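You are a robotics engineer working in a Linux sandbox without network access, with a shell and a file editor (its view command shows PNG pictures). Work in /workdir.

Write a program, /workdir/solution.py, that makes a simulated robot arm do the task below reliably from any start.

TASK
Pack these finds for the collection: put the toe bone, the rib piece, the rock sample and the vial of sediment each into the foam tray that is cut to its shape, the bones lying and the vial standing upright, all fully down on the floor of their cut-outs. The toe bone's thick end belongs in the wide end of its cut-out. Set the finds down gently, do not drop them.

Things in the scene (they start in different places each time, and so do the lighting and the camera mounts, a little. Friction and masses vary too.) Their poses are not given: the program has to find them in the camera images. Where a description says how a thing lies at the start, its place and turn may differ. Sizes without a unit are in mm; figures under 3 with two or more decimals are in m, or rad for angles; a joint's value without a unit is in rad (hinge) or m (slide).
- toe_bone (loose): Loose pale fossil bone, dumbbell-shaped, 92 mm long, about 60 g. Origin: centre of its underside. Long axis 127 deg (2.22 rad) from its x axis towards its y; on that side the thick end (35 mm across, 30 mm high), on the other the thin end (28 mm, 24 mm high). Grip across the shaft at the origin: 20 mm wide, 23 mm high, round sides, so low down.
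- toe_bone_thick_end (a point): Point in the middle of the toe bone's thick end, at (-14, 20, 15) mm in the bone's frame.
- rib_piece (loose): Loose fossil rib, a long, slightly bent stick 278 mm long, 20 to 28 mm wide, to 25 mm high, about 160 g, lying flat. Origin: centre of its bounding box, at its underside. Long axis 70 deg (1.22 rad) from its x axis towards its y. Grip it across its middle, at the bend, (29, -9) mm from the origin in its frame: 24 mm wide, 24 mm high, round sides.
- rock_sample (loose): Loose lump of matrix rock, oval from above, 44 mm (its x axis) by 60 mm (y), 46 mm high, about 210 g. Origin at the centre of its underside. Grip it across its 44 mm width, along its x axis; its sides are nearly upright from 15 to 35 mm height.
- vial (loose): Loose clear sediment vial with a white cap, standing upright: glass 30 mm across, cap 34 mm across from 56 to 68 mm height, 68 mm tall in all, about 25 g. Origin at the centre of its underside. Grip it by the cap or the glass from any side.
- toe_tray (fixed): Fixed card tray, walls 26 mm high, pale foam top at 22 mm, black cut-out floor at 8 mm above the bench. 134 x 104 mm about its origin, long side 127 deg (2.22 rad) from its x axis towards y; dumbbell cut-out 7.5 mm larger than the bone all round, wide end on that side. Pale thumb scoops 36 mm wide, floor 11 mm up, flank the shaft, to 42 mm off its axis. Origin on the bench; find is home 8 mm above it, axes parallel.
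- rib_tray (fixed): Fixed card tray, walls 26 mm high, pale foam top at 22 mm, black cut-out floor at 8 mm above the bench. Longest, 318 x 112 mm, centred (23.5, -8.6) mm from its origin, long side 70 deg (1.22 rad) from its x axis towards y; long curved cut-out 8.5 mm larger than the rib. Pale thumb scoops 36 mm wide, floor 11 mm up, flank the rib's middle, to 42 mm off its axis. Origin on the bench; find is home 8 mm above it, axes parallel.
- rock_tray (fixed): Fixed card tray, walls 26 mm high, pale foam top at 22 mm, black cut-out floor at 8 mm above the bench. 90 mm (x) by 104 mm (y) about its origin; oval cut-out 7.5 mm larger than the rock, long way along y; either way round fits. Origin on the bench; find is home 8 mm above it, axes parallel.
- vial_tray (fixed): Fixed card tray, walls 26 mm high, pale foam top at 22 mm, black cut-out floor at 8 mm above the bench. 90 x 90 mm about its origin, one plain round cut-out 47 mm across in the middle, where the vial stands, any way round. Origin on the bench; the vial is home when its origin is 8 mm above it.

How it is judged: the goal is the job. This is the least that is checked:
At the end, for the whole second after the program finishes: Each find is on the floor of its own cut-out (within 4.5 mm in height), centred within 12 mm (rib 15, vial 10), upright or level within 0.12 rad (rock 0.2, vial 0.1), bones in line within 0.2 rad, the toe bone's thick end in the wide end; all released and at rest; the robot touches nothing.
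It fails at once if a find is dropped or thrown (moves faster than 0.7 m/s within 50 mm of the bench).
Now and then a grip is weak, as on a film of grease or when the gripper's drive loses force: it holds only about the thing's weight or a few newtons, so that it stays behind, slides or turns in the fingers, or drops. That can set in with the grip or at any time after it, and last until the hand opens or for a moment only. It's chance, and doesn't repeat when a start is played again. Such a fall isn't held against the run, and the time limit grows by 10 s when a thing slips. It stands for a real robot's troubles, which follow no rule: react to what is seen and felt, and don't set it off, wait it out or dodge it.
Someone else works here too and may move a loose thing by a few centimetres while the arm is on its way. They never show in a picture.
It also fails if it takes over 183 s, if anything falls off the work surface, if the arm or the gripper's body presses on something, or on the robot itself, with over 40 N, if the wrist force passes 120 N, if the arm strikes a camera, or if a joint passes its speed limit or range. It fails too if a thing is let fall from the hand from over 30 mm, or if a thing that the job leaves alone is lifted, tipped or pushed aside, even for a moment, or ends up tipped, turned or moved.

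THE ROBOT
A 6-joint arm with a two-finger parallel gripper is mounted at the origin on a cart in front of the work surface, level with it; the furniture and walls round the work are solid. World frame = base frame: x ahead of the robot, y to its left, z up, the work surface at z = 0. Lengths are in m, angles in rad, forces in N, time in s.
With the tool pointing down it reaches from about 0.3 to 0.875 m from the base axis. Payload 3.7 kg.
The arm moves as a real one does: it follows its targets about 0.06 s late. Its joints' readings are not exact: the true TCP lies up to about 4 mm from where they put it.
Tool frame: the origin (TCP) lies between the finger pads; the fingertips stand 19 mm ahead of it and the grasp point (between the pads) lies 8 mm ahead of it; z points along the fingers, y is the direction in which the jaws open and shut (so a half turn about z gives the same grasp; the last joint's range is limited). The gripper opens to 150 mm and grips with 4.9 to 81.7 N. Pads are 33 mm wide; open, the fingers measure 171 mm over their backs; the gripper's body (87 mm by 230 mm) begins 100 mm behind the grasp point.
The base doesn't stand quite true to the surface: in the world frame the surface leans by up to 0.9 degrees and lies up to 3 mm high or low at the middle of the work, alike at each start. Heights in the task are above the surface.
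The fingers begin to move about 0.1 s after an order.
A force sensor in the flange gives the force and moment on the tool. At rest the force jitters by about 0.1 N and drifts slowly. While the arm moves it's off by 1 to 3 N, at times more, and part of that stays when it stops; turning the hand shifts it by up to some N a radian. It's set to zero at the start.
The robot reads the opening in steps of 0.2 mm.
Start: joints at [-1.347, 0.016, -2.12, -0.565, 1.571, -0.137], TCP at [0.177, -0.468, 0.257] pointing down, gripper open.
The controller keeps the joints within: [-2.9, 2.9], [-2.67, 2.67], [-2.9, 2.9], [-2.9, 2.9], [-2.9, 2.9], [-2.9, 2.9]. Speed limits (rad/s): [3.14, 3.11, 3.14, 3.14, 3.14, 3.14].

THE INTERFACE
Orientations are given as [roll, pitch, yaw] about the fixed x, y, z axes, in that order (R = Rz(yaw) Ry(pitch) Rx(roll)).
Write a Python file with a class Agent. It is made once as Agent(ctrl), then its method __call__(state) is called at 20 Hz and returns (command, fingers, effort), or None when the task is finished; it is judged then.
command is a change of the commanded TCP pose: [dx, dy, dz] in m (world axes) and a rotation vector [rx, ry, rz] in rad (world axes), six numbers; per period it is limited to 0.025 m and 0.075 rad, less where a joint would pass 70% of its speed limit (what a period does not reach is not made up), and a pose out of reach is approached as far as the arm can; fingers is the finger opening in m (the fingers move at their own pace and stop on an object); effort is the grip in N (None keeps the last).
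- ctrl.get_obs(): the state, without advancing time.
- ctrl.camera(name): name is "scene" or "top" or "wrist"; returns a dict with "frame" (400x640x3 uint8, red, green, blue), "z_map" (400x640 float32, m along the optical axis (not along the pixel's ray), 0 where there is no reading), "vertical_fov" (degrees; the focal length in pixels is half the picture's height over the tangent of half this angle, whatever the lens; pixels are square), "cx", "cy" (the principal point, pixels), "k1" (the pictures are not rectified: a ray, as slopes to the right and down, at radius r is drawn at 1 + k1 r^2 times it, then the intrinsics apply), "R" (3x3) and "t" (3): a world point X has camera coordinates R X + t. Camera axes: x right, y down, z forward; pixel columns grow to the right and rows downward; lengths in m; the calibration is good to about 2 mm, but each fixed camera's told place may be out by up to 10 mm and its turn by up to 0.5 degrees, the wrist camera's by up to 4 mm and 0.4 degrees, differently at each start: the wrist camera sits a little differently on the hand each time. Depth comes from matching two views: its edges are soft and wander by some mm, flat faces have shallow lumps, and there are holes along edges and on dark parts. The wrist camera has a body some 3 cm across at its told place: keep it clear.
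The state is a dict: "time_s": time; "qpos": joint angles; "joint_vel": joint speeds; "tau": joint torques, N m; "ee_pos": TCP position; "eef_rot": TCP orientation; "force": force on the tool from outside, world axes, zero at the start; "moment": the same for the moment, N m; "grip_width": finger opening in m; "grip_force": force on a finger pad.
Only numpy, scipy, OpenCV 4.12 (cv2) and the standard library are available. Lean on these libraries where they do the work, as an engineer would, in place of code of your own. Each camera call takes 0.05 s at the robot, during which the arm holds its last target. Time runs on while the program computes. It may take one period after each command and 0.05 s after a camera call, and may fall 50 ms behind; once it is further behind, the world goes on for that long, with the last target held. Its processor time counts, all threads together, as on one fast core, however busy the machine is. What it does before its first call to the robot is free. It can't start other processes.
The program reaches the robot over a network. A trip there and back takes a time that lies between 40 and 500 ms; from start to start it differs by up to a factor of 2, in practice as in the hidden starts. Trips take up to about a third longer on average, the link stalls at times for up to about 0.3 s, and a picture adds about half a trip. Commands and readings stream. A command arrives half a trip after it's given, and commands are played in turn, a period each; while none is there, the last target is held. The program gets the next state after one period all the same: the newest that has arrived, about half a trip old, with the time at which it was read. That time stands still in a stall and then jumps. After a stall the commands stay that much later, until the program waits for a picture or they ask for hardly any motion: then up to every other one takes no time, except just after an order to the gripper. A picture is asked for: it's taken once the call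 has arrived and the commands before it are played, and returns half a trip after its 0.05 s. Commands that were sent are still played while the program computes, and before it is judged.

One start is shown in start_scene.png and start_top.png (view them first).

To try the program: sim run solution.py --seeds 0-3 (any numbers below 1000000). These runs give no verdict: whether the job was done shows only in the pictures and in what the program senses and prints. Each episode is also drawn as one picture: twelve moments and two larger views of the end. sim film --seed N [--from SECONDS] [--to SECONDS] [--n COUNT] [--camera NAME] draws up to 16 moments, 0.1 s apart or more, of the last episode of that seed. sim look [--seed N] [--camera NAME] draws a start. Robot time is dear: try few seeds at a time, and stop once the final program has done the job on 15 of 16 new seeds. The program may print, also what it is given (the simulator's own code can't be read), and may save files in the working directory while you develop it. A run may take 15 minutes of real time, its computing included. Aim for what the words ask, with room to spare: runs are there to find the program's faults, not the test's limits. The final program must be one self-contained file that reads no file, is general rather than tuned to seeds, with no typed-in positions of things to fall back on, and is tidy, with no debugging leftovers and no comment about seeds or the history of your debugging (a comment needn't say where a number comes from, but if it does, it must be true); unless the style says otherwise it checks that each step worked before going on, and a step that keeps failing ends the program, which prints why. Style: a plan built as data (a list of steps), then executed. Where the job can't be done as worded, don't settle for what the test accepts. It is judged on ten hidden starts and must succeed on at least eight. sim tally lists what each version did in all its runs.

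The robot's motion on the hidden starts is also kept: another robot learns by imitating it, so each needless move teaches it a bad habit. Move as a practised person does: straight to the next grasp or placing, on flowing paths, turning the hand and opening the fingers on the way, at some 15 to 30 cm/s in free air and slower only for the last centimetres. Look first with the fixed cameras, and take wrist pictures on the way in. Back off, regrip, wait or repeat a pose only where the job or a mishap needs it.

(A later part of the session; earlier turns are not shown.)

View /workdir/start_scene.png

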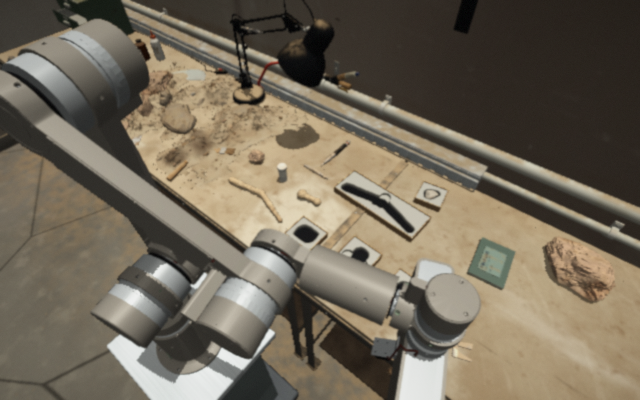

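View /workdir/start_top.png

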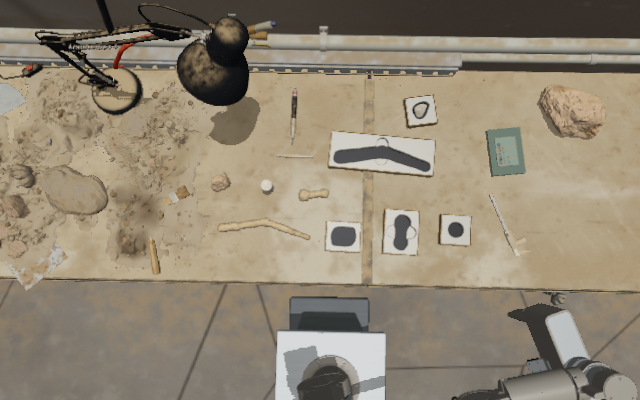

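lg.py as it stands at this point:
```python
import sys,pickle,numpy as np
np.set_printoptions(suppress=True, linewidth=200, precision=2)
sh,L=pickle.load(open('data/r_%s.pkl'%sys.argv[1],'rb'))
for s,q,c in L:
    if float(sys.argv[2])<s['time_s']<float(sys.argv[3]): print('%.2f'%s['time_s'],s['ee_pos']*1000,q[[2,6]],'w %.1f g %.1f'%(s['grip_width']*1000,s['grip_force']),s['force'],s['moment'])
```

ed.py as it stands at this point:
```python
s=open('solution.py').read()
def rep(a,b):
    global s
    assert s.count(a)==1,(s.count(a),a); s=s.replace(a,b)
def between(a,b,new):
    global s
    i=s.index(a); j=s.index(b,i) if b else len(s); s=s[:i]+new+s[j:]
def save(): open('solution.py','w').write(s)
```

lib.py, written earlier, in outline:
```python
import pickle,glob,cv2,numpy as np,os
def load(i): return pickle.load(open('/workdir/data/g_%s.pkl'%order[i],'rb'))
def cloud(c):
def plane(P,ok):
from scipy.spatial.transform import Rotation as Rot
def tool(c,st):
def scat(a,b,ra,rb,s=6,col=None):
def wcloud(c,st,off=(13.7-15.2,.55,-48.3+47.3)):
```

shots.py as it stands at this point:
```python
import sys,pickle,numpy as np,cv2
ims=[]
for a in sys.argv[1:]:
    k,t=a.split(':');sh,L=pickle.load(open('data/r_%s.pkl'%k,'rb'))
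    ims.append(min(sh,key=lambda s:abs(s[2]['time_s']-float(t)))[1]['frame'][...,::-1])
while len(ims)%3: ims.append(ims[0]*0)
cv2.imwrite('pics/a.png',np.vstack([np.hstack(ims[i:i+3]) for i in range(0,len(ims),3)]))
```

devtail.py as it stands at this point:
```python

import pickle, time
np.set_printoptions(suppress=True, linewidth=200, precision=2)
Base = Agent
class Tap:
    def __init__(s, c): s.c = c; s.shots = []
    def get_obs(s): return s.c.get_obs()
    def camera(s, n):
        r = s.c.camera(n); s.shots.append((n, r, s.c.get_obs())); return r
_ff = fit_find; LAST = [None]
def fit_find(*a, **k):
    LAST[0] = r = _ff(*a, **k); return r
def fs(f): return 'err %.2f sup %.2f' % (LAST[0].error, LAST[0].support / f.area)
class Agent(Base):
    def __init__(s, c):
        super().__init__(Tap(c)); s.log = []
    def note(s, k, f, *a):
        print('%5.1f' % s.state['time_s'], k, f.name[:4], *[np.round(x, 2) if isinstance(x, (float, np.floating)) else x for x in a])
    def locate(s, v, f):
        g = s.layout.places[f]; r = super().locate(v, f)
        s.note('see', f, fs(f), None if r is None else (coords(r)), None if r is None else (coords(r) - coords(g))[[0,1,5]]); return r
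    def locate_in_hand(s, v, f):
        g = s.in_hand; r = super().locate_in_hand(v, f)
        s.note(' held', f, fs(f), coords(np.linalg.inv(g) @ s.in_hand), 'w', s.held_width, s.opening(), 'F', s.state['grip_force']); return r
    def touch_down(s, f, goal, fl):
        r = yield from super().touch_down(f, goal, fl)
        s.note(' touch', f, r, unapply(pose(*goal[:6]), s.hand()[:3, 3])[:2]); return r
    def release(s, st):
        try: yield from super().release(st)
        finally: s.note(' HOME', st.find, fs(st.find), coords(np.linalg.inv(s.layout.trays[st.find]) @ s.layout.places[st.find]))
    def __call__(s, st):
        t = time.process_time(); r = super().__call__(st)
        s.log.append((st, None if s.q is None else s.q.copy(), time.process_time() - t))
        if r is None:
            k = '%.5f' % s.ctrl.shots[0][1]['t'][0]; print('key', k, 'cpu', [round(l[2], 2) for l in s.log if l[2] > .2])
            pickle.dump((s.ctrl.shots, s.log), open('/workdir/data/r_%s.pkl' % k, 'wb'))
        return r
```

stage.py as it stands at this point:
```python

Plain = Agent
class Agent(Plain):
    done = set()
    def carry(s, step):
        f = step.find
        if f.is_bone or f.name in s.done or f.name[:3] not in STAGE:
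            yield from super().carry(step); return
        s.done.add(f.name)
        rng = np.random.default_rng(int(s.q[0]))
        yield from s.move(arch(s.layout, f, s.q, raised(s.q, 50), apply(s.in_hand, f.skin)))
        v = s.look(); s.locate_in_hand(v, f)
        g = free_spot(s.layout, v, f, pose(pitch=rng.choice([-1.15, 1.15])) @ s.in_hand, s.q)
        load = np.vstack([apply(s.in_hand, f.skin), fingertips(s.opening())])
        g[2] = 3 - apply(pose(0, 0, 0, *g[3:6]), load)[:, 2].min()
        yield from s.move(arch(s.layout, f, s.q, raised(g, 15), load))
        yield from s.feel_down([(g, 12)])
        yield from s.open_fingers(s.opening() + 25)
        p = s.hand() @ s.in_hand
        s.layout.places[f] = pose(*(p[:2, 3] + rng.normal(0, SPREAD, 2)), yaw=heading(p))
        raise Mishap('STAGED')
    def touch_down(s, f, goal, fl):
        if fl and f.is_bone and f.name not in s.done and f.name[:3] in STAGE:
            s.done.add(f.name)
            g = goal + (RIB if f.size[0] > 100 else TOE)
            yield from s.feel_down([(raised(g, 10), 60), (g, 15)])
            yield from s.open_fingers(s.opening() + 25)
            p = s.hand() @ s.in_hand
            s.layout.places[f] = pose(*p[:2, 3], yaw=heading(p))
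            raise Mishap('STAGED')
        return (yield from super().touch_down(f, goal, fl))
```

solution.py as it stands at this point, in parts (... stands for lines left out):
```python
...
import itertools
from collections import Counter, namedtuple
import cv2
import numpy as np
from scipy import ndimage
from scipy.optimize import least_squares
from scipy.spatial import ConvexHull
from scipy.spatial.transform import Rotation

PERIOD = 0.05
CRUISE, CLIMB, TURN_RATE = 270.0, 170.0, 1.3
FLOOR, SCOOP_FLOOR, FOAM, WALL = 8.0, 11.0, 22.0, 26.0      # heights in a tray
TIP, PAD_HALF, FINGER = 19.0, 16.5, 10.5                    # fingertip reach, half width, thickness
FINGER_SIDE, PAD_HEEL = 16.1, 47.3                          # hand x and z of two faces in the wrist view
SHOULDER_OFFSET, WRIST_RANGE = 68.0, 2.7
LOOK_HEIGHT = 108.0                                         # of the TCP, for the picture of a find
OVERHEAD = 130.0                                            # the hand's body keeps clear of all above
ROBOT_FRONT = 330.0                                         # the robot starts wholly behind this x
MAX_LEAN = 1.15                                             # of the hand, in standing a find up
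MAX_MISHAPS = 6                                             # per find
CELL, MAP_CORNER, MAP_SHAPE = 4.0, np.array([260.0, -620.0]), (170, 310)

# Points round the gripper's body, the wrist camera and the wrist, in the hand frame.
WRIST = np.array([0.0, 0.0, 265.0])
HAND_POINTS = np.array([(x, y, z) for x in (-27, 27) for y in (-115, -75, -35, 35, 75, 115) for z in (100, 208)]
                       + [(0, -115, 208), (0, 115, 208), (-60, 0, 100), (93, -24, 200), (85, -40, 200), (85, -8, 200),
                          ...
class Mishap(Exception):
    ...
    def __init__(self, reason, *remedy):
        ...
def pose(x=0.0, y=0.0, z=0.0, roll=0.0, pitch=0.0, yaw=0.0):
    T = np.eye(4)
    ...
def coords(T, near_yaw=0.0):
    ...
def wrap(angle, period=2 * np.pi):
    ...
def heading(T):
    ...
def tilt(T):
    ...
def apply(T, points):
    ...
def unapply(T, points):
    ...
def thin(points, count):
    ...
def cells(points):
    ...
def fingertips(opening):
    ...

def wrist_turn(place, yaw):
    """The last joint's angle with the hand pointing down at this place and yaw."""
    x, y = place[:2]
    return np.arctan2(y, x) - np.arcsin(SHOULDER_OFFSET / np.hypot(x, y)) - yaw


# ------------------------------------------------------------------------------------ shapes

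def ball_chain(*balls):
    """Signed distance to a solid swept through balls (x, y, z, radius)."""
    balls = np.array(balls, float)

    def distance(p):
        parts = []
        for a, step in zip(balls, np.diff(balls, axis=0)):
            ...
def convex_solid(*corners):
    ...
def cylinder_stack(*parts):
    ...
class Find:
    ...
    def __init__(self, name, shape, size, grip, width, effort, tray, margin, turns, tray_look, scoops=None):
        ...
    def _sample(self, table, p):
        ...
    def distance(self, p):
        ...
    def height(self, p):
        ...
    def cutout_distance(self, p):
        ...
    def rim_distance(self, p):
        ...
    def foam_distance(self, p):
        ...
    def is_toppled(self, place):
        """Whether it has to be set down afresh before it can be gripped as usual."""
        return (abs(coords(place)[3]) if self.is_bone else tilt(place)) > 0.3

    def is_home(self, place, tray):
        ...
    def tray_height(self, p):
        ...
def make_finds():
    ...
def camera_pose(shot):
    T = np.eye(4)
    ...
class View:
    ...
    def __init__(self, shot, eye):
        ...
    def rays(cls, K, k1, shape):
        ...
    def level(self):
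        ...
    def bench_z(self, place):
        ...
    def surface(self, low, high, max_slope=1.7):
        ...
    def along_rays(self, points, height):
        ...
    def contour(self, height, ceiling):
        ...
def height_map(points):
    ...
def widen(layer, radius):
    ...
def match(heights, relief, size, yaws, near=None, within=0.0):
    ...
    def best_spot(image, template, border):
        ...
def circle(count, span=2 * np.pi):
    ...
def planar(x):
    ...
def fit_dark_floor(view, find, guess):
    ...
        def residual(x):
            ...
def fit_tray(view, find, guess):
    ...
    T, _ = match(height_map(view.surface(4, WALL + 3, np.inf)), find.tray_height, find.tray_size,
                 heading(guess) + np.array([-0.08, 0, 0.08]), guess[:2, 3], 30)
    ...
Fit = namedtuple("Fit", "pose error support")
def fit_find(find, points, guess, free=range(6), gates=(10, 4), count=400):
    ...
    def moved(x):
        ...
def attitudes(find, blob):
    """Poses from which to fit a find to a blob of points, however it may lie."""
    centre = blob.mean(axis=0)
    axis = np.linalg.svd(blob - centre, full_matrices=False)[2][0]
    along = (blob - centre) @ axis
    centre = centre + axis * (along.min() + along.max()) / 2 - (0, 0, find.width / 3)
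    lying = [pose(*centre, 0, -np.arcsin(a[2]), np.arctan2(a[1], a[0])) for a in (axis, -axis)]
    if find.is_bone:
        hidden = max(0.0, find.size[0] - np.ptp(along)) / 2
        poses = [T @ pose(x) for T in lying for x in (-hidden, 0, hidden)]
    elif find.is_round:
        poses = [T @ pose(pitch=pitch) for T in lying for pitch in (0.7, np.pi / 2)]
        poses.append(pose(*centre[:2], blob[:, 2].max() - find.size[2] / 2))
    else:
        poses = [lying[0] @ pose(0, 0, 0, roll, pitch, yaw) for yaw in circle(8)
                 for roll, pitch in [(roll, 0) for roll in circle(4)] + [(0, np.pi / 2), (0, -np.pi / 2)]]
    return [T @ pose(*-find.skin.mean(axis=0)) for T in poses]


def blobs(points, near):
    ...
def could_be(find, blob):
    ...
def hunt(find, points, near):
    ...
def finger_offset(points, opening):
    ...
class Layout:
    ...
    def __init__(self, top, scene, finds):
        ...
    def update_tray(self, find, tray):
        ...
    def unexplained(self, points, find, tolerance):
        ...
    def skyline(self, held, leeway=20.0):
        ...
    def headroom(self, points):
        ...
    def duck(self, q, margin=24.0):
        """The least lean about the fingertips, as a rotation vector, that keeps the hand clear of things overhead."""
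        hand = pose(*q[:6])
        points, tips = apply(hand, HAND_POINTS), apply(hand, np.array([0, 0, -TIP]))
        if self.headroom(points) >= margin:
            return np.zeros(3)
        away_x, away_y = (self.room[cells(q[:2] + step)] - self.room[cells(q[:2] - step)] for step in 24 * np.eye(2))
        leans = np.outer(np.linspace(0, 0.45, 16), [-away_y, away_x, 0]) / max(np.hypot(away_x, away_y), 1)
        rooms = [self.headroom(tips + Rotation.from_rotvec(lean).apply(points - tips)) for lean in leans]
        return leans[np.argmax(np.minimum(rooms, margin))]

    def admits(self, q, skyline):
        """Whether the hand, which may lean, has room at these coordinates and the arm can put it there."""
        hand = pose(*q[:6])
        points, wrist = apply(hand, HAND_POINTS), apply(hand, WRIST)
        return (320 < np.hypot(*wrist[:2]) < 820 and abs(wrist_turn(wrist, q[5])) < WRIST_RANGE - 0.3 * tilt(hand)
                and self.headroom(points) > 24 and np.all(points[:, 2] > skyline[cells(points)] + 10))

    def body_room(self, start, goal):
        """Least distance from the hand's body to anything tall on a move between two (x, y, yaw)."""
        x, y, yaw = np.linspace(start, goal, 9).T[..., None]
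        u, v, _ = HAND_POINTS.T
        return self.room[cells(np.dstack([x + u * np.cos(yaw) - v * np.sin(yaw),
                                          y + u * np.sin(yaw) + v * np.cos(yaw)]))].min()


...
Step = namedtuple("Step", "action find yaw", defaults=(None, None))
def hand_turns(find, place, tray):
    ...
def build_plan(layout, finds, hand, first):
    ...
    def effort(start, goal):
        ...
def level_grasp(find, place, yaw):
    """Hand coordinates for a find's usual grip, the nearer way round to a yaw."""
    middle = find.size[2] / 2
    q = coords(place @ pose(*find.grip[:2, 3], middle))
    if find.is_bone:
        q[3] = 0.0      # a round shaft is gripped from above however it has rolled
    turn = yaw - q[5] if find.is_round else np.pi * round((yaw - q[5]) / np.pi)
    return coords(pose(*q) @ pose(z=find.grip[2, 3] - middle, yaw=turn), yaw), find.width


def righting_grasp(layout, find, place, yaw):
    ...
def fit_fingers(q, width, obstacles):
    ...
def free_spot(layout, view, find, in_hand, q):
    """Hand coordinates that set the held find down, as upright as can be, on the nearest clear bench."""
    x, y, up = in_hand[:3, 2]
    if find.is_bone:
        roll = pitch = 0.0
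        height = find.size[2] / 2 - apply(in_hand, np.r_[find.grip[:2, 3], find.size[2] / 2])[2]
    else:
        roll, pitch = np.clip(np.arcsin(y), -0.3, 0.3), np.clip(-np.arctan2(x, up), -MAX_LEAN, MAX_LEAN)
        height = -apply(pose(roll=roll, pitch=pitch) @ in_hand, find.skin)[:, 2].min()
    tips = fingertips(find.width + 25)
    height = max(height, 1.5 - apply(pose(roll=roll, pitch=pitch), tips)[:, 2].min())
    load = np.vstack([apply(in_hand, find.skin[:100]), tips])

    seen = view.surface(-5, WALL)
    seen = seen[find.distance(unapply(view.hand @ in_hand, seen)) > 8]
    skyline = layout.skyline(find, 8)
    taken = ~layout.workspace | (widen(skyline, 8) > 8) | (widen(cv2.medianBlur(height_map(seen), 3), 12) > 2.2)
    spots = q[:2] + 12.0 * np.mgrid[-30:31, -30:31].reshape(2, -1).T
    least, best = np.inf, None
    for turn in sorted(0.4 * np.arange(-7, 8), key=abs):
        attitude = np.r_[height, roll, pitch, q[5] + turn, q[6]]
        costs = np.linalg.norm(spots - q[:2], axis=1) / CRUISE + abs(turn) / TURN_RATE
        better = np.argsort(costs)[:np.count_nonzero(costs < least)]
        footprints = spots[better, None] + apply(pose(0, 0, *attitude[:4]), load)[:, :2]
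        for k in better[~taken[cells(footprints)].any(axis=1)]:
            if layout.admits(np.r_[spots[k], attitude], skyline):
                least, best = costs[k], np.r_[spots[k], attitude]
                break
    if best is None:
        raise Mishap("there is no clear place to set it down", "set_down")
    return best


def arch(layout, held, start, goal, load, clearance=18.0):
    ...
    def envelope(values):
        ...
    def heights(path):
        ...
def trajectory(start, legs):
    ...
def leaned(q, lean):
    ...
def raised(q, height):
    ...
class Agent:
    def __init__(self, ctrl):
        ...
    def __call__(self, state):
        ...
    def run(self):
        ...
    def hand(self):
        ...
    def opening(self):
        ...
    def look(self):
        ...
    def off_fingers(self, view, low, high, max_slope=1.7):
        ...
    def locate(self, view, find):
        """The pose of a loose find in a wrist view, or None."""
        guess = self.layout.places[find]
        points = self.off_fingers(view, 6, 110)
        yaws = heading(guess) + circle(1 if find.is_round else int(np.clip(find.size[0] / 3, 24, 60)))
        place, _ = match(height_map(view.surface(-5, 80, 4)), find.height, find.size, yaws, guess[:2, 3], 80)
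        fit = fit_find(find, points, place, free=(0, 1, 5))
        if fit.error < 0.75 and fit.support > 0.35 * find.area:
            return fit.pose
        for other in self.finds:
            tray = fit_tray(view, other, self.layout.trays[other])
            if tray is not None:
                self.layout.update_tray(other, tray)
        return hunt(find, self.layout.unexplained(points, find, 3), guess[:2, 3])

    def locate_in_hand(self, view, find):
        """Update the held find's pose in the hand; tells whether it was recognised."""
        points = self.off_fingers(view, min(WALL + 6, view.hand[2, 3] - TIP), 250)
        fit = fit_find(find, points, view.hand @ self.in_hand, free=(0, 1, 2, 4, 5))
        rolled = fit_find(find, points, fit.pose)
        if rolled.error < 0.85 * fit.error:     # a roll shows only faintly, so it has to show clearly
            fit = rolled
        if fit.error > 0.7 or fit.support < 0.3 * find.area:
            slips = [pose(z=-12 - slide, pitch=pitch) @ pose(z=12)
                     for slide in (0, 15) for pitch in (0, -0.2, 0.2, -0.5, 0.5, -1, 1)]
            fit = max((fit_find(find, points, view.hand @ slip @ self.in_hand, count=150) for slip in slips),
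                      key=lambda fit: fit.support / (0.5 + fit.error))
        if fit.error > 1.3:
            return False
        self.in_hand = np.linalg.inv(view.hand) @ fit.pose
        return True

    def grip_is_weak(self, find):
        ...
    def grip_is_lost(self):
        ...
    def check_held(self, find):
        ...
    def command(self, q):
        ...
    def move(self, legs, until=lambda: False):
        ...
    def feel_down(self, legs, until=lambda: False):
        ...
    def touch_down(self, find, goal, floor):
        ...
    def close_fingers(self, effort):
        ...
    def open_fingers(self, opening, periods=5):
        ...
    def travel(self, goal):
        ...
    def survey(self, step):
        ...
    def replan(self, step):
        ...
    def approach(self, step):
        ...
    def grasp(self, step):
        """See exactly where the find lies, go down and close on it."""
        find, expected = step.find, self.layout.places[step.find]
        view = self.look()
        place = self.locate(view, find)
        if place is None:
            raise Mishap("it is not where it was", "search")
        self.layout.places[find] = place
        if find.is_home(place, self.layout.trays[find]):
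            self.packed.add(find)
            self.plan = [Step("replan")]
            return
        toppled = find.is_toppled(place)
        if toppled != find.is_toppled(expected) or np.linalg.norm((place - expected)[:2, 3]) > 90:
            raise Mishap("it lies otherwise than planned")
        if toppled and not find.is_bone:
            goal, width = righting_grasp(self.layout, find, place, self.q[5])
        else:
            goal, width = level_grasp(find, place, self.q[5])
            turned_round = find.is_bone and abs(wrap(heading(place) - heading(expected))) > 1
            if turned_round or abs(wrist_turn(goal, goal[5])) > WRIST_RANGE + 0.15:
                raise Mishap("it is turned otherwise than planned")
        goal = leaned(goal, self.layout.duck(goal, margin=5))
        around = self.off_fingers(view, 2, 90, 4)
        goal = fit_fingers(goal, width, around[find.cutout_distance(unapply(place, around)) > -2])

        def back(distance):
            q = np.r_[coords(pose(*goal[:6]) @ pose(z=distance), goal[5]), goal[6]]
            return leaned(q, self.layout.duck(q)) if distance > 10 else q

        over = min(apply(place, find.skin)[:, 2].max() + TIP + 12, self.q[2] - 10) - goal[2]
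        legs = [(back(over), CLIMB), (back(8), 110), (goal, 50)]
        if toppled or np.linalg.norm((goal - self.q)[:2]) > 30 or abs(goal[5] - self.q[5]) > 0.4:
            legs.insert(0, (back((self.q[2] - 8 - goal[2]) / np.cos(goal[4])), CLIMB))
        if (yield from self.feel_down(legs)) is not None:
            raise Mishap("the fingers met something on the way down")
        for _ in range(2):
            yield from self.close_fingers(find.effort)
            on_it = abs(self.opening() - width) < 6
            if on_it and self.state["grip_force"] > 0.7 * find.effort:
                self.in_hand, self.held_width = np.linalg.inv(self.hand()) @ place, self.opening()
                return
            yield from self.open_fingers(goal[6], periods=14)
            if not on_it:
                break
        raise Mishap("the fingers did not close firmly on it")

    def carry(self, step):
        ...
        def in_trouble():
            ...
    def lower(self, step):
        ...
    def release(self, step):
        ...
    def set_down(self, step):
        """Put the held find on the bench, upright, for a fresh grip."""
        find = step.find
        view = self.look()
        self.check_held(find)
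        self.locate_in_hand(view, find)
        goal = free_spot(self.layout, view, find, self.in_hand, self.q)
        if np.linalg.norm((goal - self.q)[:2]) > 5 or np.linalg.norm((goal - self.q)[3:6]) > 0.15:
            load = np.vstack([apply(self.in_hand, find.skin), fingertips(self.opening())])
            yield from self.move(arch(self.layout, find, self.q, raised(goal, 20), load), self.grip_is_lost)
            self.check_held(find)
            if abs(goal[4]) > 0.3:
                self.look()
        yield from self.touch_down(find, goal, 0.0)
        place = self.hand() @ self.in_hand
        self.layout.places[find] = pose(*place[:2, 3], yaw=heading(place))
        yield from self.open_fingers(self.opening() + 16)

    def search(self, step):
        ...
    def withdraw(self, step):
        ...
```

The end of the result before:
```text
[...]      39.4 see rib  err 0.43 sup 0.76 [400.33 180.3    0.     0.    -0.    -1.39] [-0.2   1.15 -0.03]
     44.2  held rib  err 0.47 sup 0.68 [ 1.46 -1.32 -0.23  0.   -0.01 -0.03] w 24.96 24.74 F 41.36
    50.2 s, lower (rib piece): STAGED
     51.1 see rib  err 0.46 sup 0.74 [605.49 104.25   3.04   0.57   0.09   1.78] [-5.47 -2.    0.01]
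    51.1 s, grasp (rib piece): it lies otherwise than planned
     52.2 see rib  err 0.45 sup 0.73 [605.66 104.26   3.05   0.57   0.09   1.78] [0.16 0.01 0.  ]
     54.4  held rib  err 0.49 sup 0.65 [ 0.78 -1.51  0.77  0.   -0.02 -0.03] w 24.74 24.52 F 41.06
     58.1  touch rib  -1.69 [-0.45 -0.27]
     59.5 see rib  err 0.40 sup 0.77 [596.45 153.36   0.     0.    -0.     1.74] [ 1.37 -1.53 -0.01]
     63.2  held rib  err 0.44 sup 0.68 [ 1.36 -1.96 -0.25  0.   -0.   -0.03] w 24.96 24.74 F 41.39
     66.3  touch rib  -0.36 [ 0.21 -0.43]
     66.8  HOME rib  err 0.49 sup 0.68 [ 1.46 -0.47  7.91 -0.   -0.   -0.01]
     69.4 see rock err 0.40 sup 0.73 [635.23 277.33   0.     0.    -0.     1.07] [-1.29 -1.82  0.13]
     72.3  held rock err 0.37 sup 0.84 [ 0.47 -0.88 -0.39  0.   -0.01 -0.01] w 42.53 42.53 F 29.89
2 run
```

```bash
cd /workdir; python3 lg.py -0.00501 38.0 39.4; sim film --seed 7 --from 38.1 --to 39.2 --n 12 --camera wrist; cat > e7.py <<'E'
from ed import *
rep('''

# ------------------------------------------------------------------------------------ shapes''','''

def reachable(q):
    """Whether the arm can hold the hand, which may lean, at these coordinates and stay off the bench."""
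    hand = pose(*q[:6])
    wrist = apply(hand, WRIST)
    radius = np.hypot(*wrist[:2])
    slope = np.arctan2(hand[:2, 2] @ wrist[:2] / radius, hand[2, 2])
    forearm_end = wrist[2] + WRIST_LINK * np.sin(slope)
    return 320 < radius < 820 and forearm_end > 140 and abs(wrist_turn(wrist, q[5])) < WRIST_RANGE - 0.3 * tilt(hand)


# ------------------------------------------------------------------------------------ shapes''')
rep("SHOULDER_OFFSET, WRIST_RANGE = 68.0, 2.7","SHOULDER_OFFSET, WRIST_LINK, WRIST_RANGE = 68.0, 213.0, 2.7")
between("        hand = pose(*q[:6])\n        points, wrist =","    def body_room",'''        points = apply(pose(*q[:6]), HAND_POINTS)
        return reachable(q) and self.headroom(points) > 24 and np.all(points[:, 2] > skyline[cells(points)] + 10)

''')
rep('''            if layout.admits(np.r_[spots[k], attitude], skyline):
                least, best = costs[k], np.r_[spots[k], attitude]''','''            goal = np.r_[spots[k], attitude]
            if layout.admits(goal, skyline) and all(reachable(raised(way, 30)) for way in np.linspace(q, goal, 6)[2:]):
                least, best = costs[k], goal''')
save()
E
python3 e7.py; cat > scan.py <<'E'

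Plain = Agent
class Agent(Plain):
    def replan(s, step):
        out = {}
        for f in (s.finds[0], s.finds[2]):
            yield from s.approach(Step('', f, 0.))
            v = s.look(); T = s.layout.places[f] = s.locate(v, f); out[f.name] = []
            def keep(v):
                p = unapply(T, s.off_fingers(v, 2.5, 70)); out[f.name].append(p[f.distance(p) < 9])
            keep(v)
            for yaw, pit in ((-1.5, .9), (-.6, .85), (0, -.7), (.6, .85), (1.5, .9), (2.2, .7)):
                q = np.r_[coords(pose(*T[:2, 3], 45, 0, pit, yaw) @ pose(z=70), yaw), 110]
                if not s.layout.admits(q, s.layout.skyline(None)): continue
                yield from s.move([(np.r_[T[:2, 3], 125, 0, pit * .3, (yaw + s.q[5]) / 2, 110], 200), (raised(q, 10), 200), (q, 100)])
                keep(s.look())
            print([len(p) for p in out[f.name]])
        pickle.dump(out, open('/workdir/data/scan_%d.pkl' % T[1, 3], 'wb'))
E
cat solution.py devtail.py scan.py > sc.py
```

```text
38.01 [501.09 415.29  36.16] [36.5  0. ] w 61.0 g 0.0 [-0.3   0.19  0.17] [0.01 0.02 0.  ]
38.06 [501.2  415.34  36.24] [36.5  0. ] w 61.0 g 0.0 [-0.25  0.33  0.6 ] [0.03 0.01 0.  ]
38.12 [501.24 415.36  36.29] [36.5  0. ] w 61.0 g 0.0 [-0.31  0.26  0.36] [ 0.   -0.    0.01]
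38.17 [501.24 415.36  36.28] [36.5  0. ] w 59.7 g 0.0 [-0.17  0.23  0.29] [ 0.03 -0.   -0.  ]
38.20 [501.25 415.35  36.29] [36.5  0. ] w 57.1 g 0.0 [-0.45  0.3   0.02] [ 0.03 -0.    0.02]
38.25 [501.24 415.34  36.26] [36.5  0. ] w 50.1 g 0.0 [-0.35  0.31  0.24] [ 0.04  0.01 -0.  ]
38.33 [501.19 415.32  36.24] [36.66  0.  ] w 42.1 g 28.4 [-0.99  0.15  0.46] [-0.06  0.17  0.  ]
38.36 [501.14 415.3   36.21] [37.42  0.  ] w 42.1 g 28.4 [-0.49  0.64  1.16] [ 0.04  0.04 -0.01]
38.40 [501.15 415.3   36.21] [39.4  0. ] w 42.1 g 28.4 [-0.38  0.54  0.92] [ 0.02  0.06 -0.01]
38.41 [501.18 415.31  36.24] [43.28  0.  ] w 42.1 g 28.4 [-0.45  0.58  1.13] [0.03 0.05 0.01]
38.52 [501.7  415.62  36.8 ] [49.39  0.  ] w 42.3 g 7.8 [-1.82 -0.61  3.27] [-0.16  0.32 -0.  ]
38.58 [501.72 415.63  36.81] [57.29  0.  ] w 42.3 g 6.8 [-1.6  -0.5   3.13] [-0.12  0.31 -0.  ]
38.62 [501.7  415.62  36.79] [65.88  0.  ] w 42.3 g 6.7 [-1.42 -0.34  3.14] [-0.1   0.27  0.  ]
38.67 [501.45 415.47  36.79] [73.79  0.  ] w 42.3 g 6.7 [-0.38  0.16  3.2 ] [0.04 0.12 0.01]
38.72 [501.07 415.16  37.7 ] [79.91  0.  ] w 41.9 g 6.7 [1.37 1.07 2.78] [ 0.24 -0.34  0.  ]
38.77 [500.48 414.78  40.32] [83.81  0.  ] w 40.4 g 6.6 [1.27 0.57 2.31] [ 0.14 -0.18 -0.01]
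38.83 [499.78 414.3   46.3 ] [85.74  0.  ] w 34.5 g 6.7 [-1.26 -0.26  4.01] [-0.24  0.41  0.01]
38.87 [499.63 414.22  52.64] [86.39  0.  ] w 28.0 g 6.6 [-2.23 -1.2   3.66] [-0.22  0.46 -0.01]
38.92 [500.14 414.56  61.99] [86.5  0. ] w 13.7 g 0.0 [ 0.59  0.99 -0.12] [ 0.05 -0.02  0.01]
38.95 [500.37 414.72  68.11] [86.46  0.  ] w 6.7 g 0.0 [-0.57  1.65 -0.62] [ 0.04 -0.01  0.01]
picture: /workdir/pics/part_1_7.png
```

```bash
cd /workdir; sim run sc.py --seeds 9,11 | grep -v drawn; cat > model2.py <<'E'
from lib import *
import solution as S
from scipy.optimize import least_squares
from scipy.spatial import ConvexHull,cKDTree
np.set_printoptions(suppress=True,linewidth=200,precision=2)
F=S.make_finds();rows=[];OUT={}
for f in(F[0],F[2]):
    Vs=[v for p in glob.glob('data/scan_*') for v in pickle.load(open(p,'rb'))[f.name] if len(v)>500]
    for i,v in enumerate(Vs):
        u=v[v[:,2]>(10 if f.is_bone else 18)][::3]
        x=least_squares(lambda x:f.distance(u+x),np.zeros(3),loss='soft_l1').x;Vs[i]=v+x;print(x,end=' ')
    for it in range(3):
      for i,v in enumerate(Vs):
        O=np.vstack(Vs[:i]+Vs[i+1:]);q=v[::5];d,ix=cKDTree(O).query(q,40);nb=O[ix];c=nb.mean(1);nb=nb-c[:,None];n=np.linalg.eigh(np.einsum('nki,nkj->nij',nb,nb))[1][:,:,0];m=d[:,10]<2
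        Vs[i]=v+.6*np.linalg.lstsq(np.r_[n[m],np.eye(3)*2],np.r_[((c-q)*n).sum(1)[m],0,0,0],rcond=None)[0]
    Q=OUT[f.name]=np.vstack(Vs);d=f.distance(Q);print(abs(d).mean());col=d/6+.5
    if f.is_bone: rows.append(np.hstack([scat(Q[m,1],20-Q[m,2],(-25,25),(-20,25),6,col[m]) for m in [abs(Q[:,0]-x)<2 for x in(-36,-28,-10,8,22,32)]]))
    else:
        rows.append(np.hstack([scat(Q[m,1],20-Q[m,2],(-25,25),(-30,25),6,col[m]) for m in [abs(Q[:,0]-x)<2 for x in(-22,-14,-5,5,14,22)]]))
        rows.append(np.hstack([scat(Q[m,0],-Q[m,1],(-37.5,37.5),(-30,30),6,col[m]) for m in [abs(Q[:,2]-x)<1.5 for x in(6,11,17,24)]]))
pickle.dump(OUT,open('data/fused.pkl','wb'))
cv2.imwrite('pics/a.png',np.vstack(rows))
E
python3 model2.py
```

View /workdir/pics/a.png

```text
seed 9: stopped at 15.22 s: the arm or the gripper's body pressed on something with over 40 N (15.22 s, 0.64 s of it while the program computed)
  peaks (forces smoothed over 0.04 s; joint_speed as a share of its limit): {'wrist_N': 2.03, 'joint_speed': 0.53}; upsets: ['toe_bone was moved 22 mm at 4.2 s']
  printed:
      5.1 see toe  err 0.32 sup 0.56 [559.08 113.19   0.2   -0.11   0.    -2.61] [-28.92 -14.81  -0.15]
seed 11: ran (37.69 s, 0.57 s of it while the program computed)
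  peaks (forces smoothed over 0.04 s; joint_speed as a share of its limit): {'wrist_N': 3.46, 'joint_speed': 0.68}
  printed:
      5.5 see toe  err 0.33 sup 0.81 [575.33 330.84   0.     0.    -0.     1.98] [11.33 -1.16  0.07]
    [1620, 556, 1534, 973]
     19.6 see rock err 0.33 sup 0.50 [570.42  80.37   0.     0.    -0.    -1.82] [10.42 -3.63  0.07]
    [951, 1423, 1730, 1721, 932, 1539]
    All four finds are packed.
    key 0.00848 cpu [0.97]
2 run
[-0.07 -0.08 -0.13] [-0.03 -0.72  0.24] [-1.46 -1.16 -0.08] [-2.66  0.03  0.31] 0.4054849729326277
[ 0.11  0.1  -0.11] [ 0.56  0.9  -0.59] [-0.69 -0.66  0.49] [-0.01  0.38 -0.16] [ 2.27 -0.18  0.53] [ 2.3  -0.01  0.51] 0.494039031894274
```

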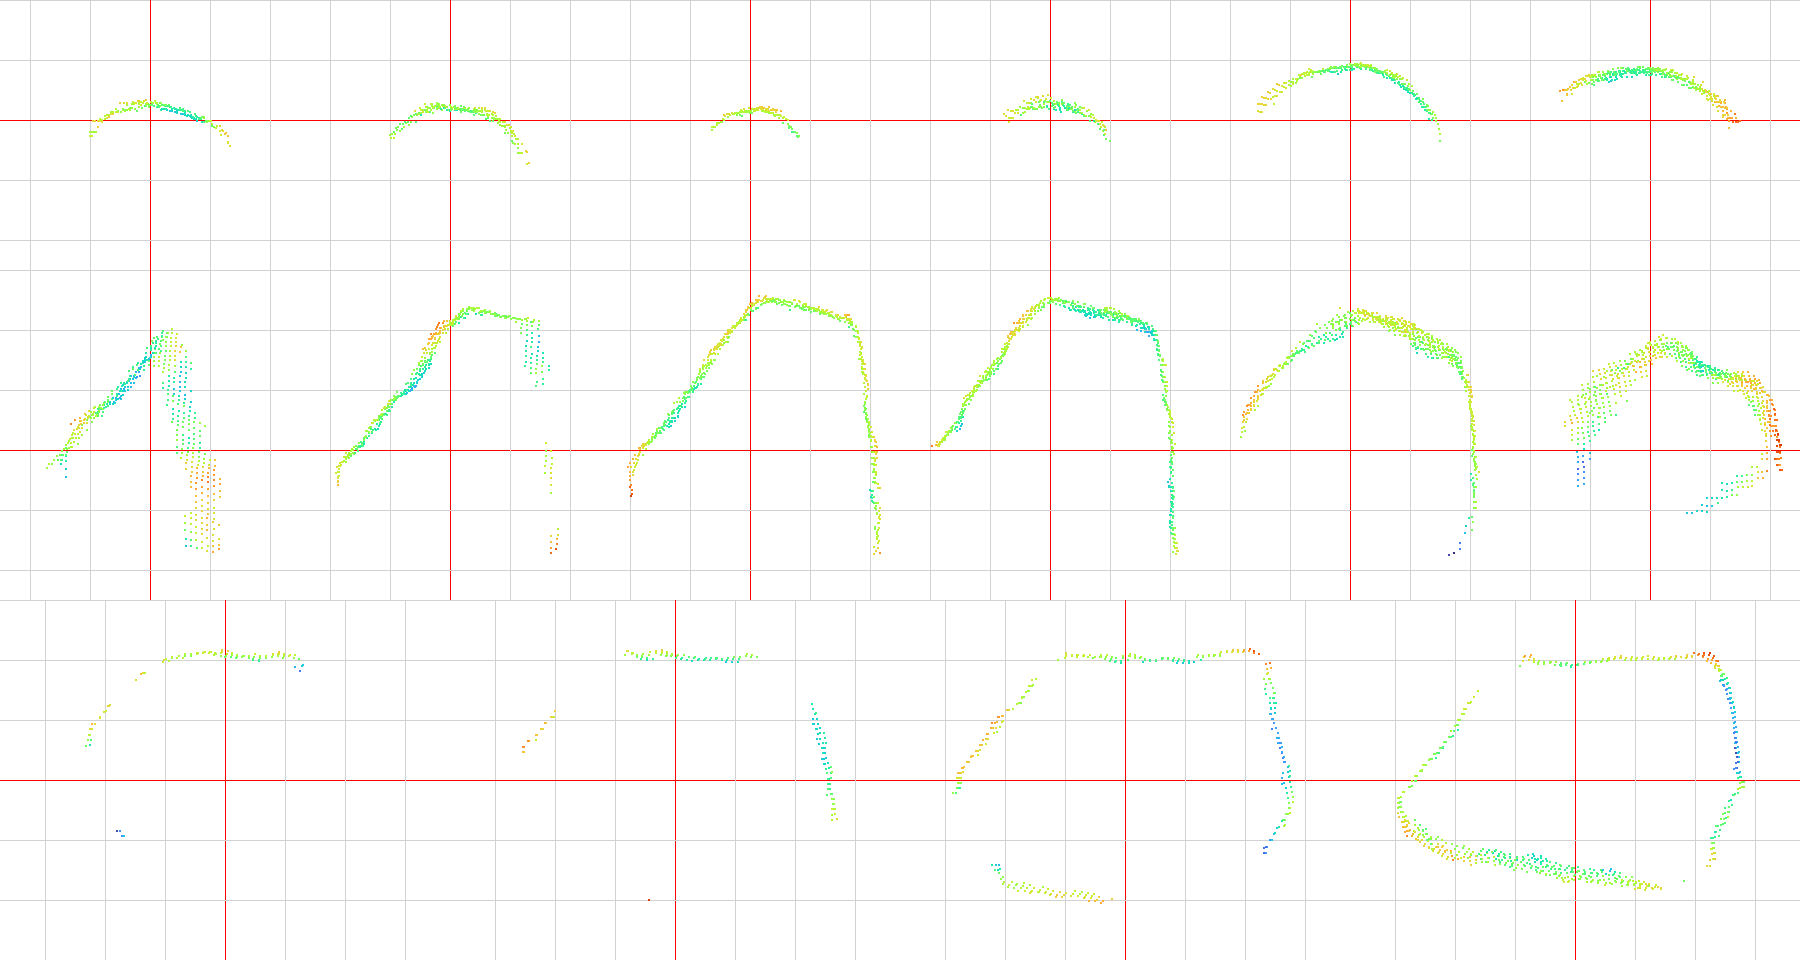

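```bash
cd /workdir; ls -t pics | head -5; cp $(ls -t pics/film_*_9.png | head -1) pics/b.png
```

View /workdir/pics/b.png

```text
a.png
film_35_11.png
film_35_9.png
part_1_7.png
film_33_10.png
```

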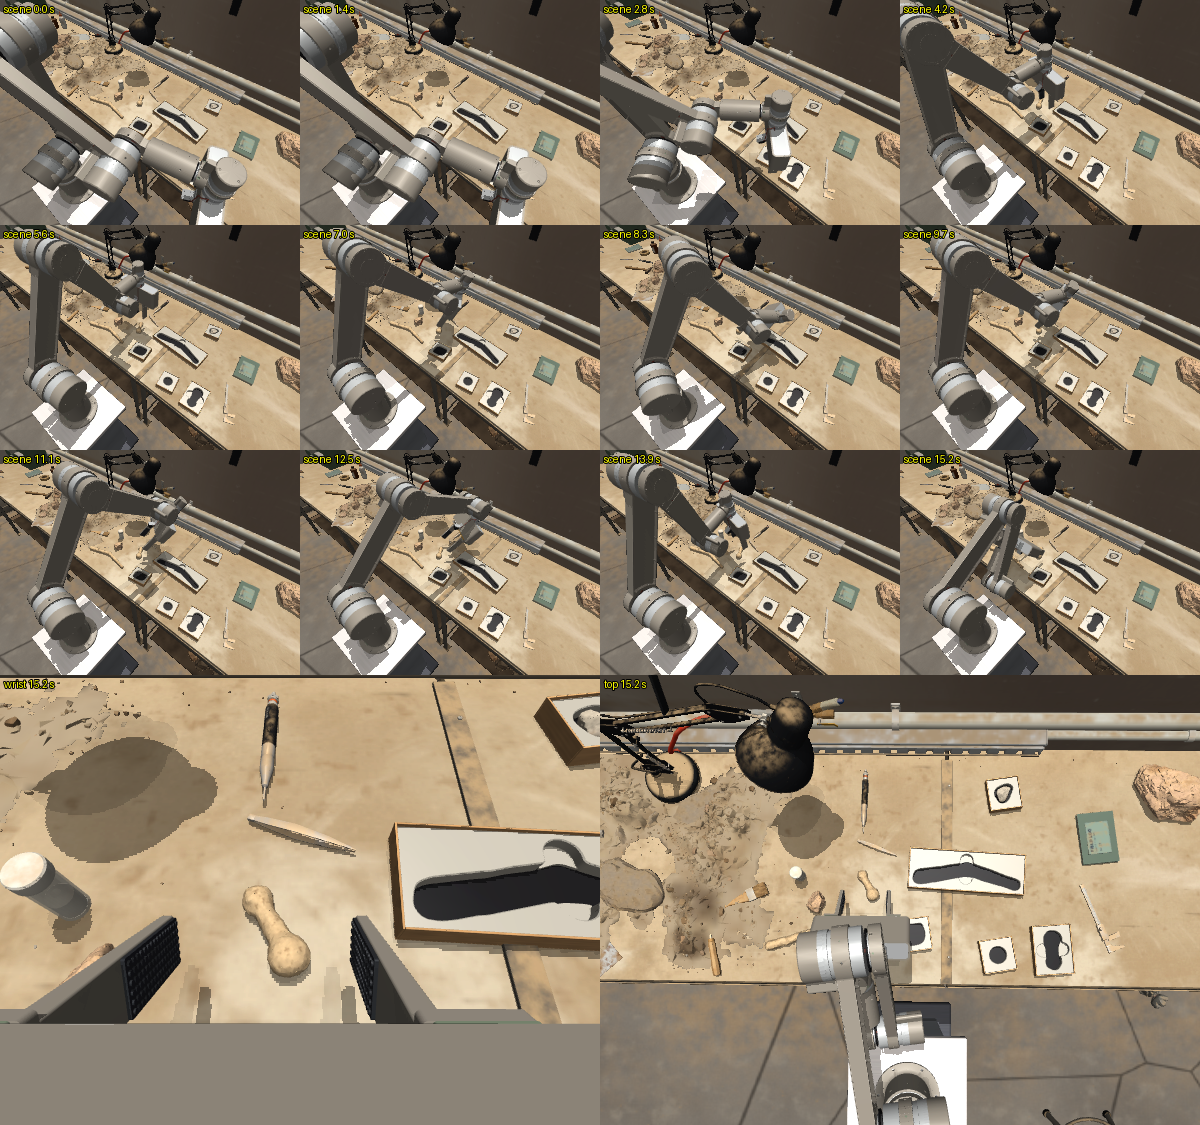

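```bash
cd /workdir; cat > e8.py <<'E'
from ed import *
between("def reachable(q)","# ------------------------------------------------------------------------------------ shapes",'''def reachable(q):
    """Whether the arm can hold the hand, which may lean, here without folding up or touching the bench."""
    hand = pose(*q[:6])
    wrist = apply(hand, WRIST)
    swing = wrist_turn(wrist, 0.0)
    ahead = np.array([np.cos(swing), np.sin(swing), 0])
    slope = np.arctan2(hand[:3, 2] @ ahead, hand[2, 2])
    out, up = wrist @ ahead - WRIST_LINK * np.cos(slope), wrist[2] + WRIST_LINK * np.sin(slope) - SHOULDER_HEIGHT
    elbow = np.arccos(np.clip((out ** 2 + up ** 2 - UPPER_ARM ** 2 - FOREARM ** 2) / (2 * UPPER_ARM * FOREARM), -1, 1))
    forearm = np.arctan2(out, up) + np.arctan2(UPPER_ARM * np.sin(elbow), FOREARM + UPPER_ARM * np.cos(elbow))
    link = np.cos(slope) * ahead - (0, 0, np.sin(slope))
    last_joint = swing - q[5] + wrap(np.arctan2(hand[:3, 1] @ link, hand[:3, 0] @ link) - swing + q[5])
    return (0.6 < elbow < 2.75 and forearm - slope - np.pi / 2 < 2.3 and up + SHOULDER_HEIGHT > 140
            and abs(last_joint) < WRIST_RANGE)


''')
rep("SHOULDER_OFFSET, WRIST_LINK, WRIST_RANGE = 68.0, 213.0, 2.7","SHOULDER_OFFSET, SHOULDER_HEIGHT, UPPER_ARM, FOREARM, WRIST_LINK = 68.0, 282.0, 414.0, 327.0, 213.0\nWRIST_RANGE = 2.7                                           # of the last joint, as far as plans use it")
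rep("MAX_MISHAPS = 6","MAX_MISHAPS = 8")
rep("return (abs(coords(place)[3]) if self.is_bone else tilt(place)) > 0.3","return (abs(coords(place)[3]) if self.is_bone else tilt(place)) > 0.25")
rep("q[3] = 0.0      # a round shaft is gripped from above however it has rolled","q[3] = np.clip(q[3] / 2, -0.15, 0.15)   # with more roll one finger would pass over the shaft")
between("    if find.is_bone:\n        roll = pitch = 0.0","    tips = fingertips(find.width + 25)",'''    roll = np.clip(np.arcsin(y), -0.3, 0.3)
    if find.is_bone:    # the bench levels a bone that hangs by one end
        pitch, shaft = 0.0, np.r_[find.grip[:2, 3], find.size[2] / 2]
        height = shaft[2] - apply(pose(roll=roll) @ in_hand, shaft)[2]
    else:
        pitch = np.clip(-np.arctan2(x, up), -MAX_LEAN, MAX_LEAN)
        height = -apply(pose(roll=roll, pitch=pitch) @ in_hand, find.skin)[:, 2].min()
''')
rep('''        if fit.error < 0.75 and fit.support > 0.35 * find.area:
            return fit.pose
''','''        if fit.error < 0.75 and fit.support > 0.35 * find.area:
            if self.mishaps[find]:
                freed = fit_find(find, points, fit.pose, gates=(4, 4, 4))
                return freed.pose if find.is_toppled(freed.pose) else fit.pose
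            return fit.pose
''')
rep('''        if toppled != find.is_toppled(expected) or np.linalg.norm((place - expected)[:2, 3]) > 90:
            raise Mishap("it lies otherwise than planned")
''','''        may_be_rolling = toppled and find.is_round
        moved = np.linalg.norm((place - expected)[:2, 3]) > (4 if may_be_rolling else 90)
        if moved or (find.is_toppled(expected) and not toppled):
            raise Mishap("it lies otherwise than planned")
        if toppled:
            self.plan = [Step("set_down", find), Step("replan", find)]
''')
rep('''        points = self.off_fingers(view, min(WALL + 6, view.hand[2, 3] - TIP), 250)
''','''        if view.hand[2, 3] > find.tray_look - 5:
            points = self.off_fingers(view, WALL + 6, 250)
        else:
            points = self.layout.unexplained(self.off_fingers(view, 6, 250), find, 3)
''')
between("        goal = free_spot(self.layout","        place = self.hand() @ self.in_hand",'''        place = view.hand @ self.in_hand
        if place[2, 3] > 2 or tilt(place) > 0.1:
            goal = free_spot(self.layout, view, find, self.in_hand, self.q)
            if np.linalg.norm((goal - self.q)[:2]) > 5 or np.linalg.norm((goal - self.q)[3:6]) > 0.15:
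                load = np.vstack([apply(self.in_hand, find.skin), fingertips(self.opening())])
                yield from self.move(arch(self.layout, find, self.q, raised(goal, 25), load), self.grip_is_lost)
                self.check_held(find)
            if abs(goal[4]) > 0.3:
                self.look()
            yield from self.touch_down(find, goal, 0.0)
''')
save()
E
python3 e8.py; sed -i 's/        if r is None:/        if r is None or len(s.log) % 200 == 0 and SAVE:/; s/^Base = Agent/Base = Agent; SAVE = False/' devtail.py
sed -i 's/v = s.look(); s.locate_in_hand(v, f)/v = s.look()\n        if s.grip_is_lost(): s.done.discard(f.name)\n        s.check_held(f); s.locate_in_hand(v, f)/' stage.py
(cat solution.py devtail.py stage.py; echo "STAGE=('roc','toe','via');SPREAD=20;RIB=[-25,270,12,0,0,.1,0];TOE=[0,0,5,.4,0,0,0]") > st.py; sim run st.py --seeds 10,11 | grep -v drawn
```

```text
seed 10: ran (91.91 s, 2.24 s of it while the program computed)
  peaks (forces smoothed over 0.04 s; joint_speed as a share of its limit): {'wrist_N': 25.44, 'joint_speed': 0.68}
  printed:
      4.6 see toe  err 0.40 sup 0.87 [552.81  64.93   0.     0.    -0.    -1.19] [ 0.81 -7.07 -0.1 ]
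      8.6  held toe  err 0.39 sup 0.79 [-0.09  0.23 -0.3   0.   -0.02  0.01] w 23.44 23.44 F 22.95
    10.4 s, lower (toe bone): STAGED
     12.0 see toe  err 0.40 sup 0.83 [ 461.34 -166.24   10.94    0.53   -0.02    0.11] [1.07 2.33 0.02]
     14.2  held toe  err 0.38 sup 0.83 [-0.29 -0.3   0.15  0.   -0.01 -0.01] w 23.22 23.22 F 23.0
     18.2  touch toe  -1.36 [-0.03  0.05]
     19.9 see toe  err 0.38 sup 0.83 [ 366.16 -276.51    0.      0.     -0.      0.12] [ 0.35 -1.5   0.02]
     22.9  held toe  err 0.39 sup 0.80 [-0.29 -0.85 -0.27  0.   -0.02 -0.02] w 23.44 23.22 F 22.89
     25.5  touch toe  -0.09 [ 0.32 -0.16]
     26.1  HOME toe  err 0.38 sup 0.89 [ 2.33 -0.14  8.06  0.05 -0.    0.01]
     29.0 see vial err 0.28 sup 0.91 [556.09 286.38   0.     0.    -0.     0.  ] [-0.44 -4.78  0.  ]
     31.6  held vial err 0.21 sup 0.98 [ 1.57 -0.25  0.1  -0.   -0.01  0.  ] w 32.98 32.98 F 15.0
    36.2 s, carry (vial): STAGED
     39.4 see vial err 0.28 sup 1.85 [529.73 326.73  14.17   0.     1.52  -1.3 ] [-10.42  21.29  -1.48]
    39.4 s, grasp (vial): it lies otherwise than planned
     40.3 see vial err 0.23 sup 1.85 [529.08 326.85  14.49  -0.     1.53  -1.29] [-0.65  0.12  0.01]
     43.9  held vial err inf sup 0.00 [ 0.98  0.24  0.36 -0.01 -0.01  0.  ] w 33.64 33.64 F 15.0
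     49.3  touch vial 0.18 [0.31 0.06]
     51.8 see vial err 0.24 sup 0.92 [548.76 261.19   0.     0.    -0.    -1.29] [0.01 0.61 0.  ]
     55.5  held vial err 0.22 sup 0.96 [ 0.63  0.48  0.11 -0.   -0.    0.  ] w 32.98 32.98 F 15.0
     57.6  touch vial 0.05 [0.02 0.29]
     58.2  HOME vial err 0.22 sup 0.98 [ 0.88  0.17  8.22 -0.    0.   -2.83]
     60.1 see rib  err 0.44 sup 0.76 [400.49 180.41   0.     0.    -0.    -1.39] [-0.04  1.26 -0.03]
     64.9  held rib  err 0.47 sup 0.67 [ 1.47 -1.07 -0.16  0.   -0.01 -0.04] w 25.17 24.74 F 41.88
     67.6  touch rib  -0.44 [-0.98 -0.69]
     68.2  HOME rib  err 0.44 sup 0.68 [ 0.72 -1.15  7.84 -0.   -0.   -0.  ]
     70.8 see rock err 0.38 sup 0.73 [635.15 277.38   0.     0.    -0.     1.08] [-1.38 -1.77  0.14]
     73.6  held rock err 0.36 sup 0.84 [ 0.23 -1.34 -0.28 -0.   -0.   -0.02] w 42.53 42.53 F 29.97
    78.2 s, carry (rock sample): STAGED
     81.2 see rock err 0.35 sup 0.51 [642.55 317.66   0.     0.    -0.     1.15] [ 3.3  13.24 -0.3 ]
     86.5  held rock err 0.38 sup 0.78 [ 0.45 -0.58 -0.44  0.   -0.01 -0.06] w 42.53 42.53 F 29.99
     88.9  touch rock -0.23 [-0.01 -0.23]
     89.5  HOME rock err 0.35 sup 0.82 [ 0.18  0.23  7.82  0.02 -0.01  0.02]
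    All four finds are packed.
    key 0.00861 cpu [1.02, 0.49, 0.21, 0.28, 0.23, 0.4, 0.26]
seed 11: ran (24.32 s, 2.17 s of it while the program computed)
  peaks (forces smoothed over 0.04 s; joint_speed as a share of its limit): {'wrist_N': 3.45, 'joint_speed': 0.48}
  printed:
      5.2 see vial err 0.45 sup 0.94 [563.34 209.47   0.     0.    -0.     0.  ] [11.34 -6.53  0.  ]
      7.7  held vial err 0.23 sup 1.01 [ 0.57  0.25  0.83  0.   -0.    0.  ] w 32.98 32.98 F 15.0
    12.1 s, carry (vial): STAGED
     15.0 see vial err 0.64 sup 1.85 [474.   213.    14.59   0.07   1.54  -0.01] [-14.09  24.02   0.75]
    15.0 s, grasp (vial): it lies otherwise than planned
     16.1 see vial err 0.56 sup 0.55 [464.95 224.37   9.89   2.6    1.49   0.88] [-9.05 11.37  0.89]
    16.1 s, grasp (vial): it lies otherwise than planned
     17.2 see vial err 1.14 sup 0.76 [496.08 223.35 -38.13   0.33  -0.21  -0.11] [31.13 -1.02 -0.99]
    17.2 s, grasp (vial): it lies otherwise than planned
     18.3 see vial err 0.58 sup 1.90 [474.75 213.55  14.55   0.1    1.54   0.  ] [-21.32  -9.8    0.11]
    18.3 s, grasp (vial): it lies otherwise than planned
     19.4 see vial err 0.41 sup 0.60 [453.29 149.92   9.33   2.4    1.52  -2.48] [-21.47 -63.63  -2.48]
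    19.4 s, grasp (vial): it lies otherwise than planned
     20.6 see vial err 0.68 sup 1.81 [540.49 207.44  17.68  -3.06   1.51   0.  ] [87.2  57.52  2.48]
    20.6 s, grasp (vial): it lies otherwise than planned
     21.7 see vial err 0.47 sup 1.83 [476.5  213.38  14.5    0.02   1.53  -0.08] [-63.99   5.94  -0.08]
    21.7 s, grasp (vial): it lies otherwise than planned
     22.7 see vial err 0.48 sup 0.43 [449.96 214.1  -43.38   0.23   0.39   0.02] [-26.54   0.72   0.1 ]
    22.7 s, grasp (vial): it lies otherwise than planned
    Stopped, as grasp (vial) does not succeed.
    key 0.00848 cpu [0.98, 0.35, 0.35, 0.35, 0.37, 0.34, 0.38, 0.37, 0.37]
2 run
```

```bash
cd /workdir; python3 shots.py 0.00848:15 0.00848:16.1 0.00848:17.2 0.00848:19.4 0.00848:20.6 0.00848:21.7
```

View /workdir/pics/a.png

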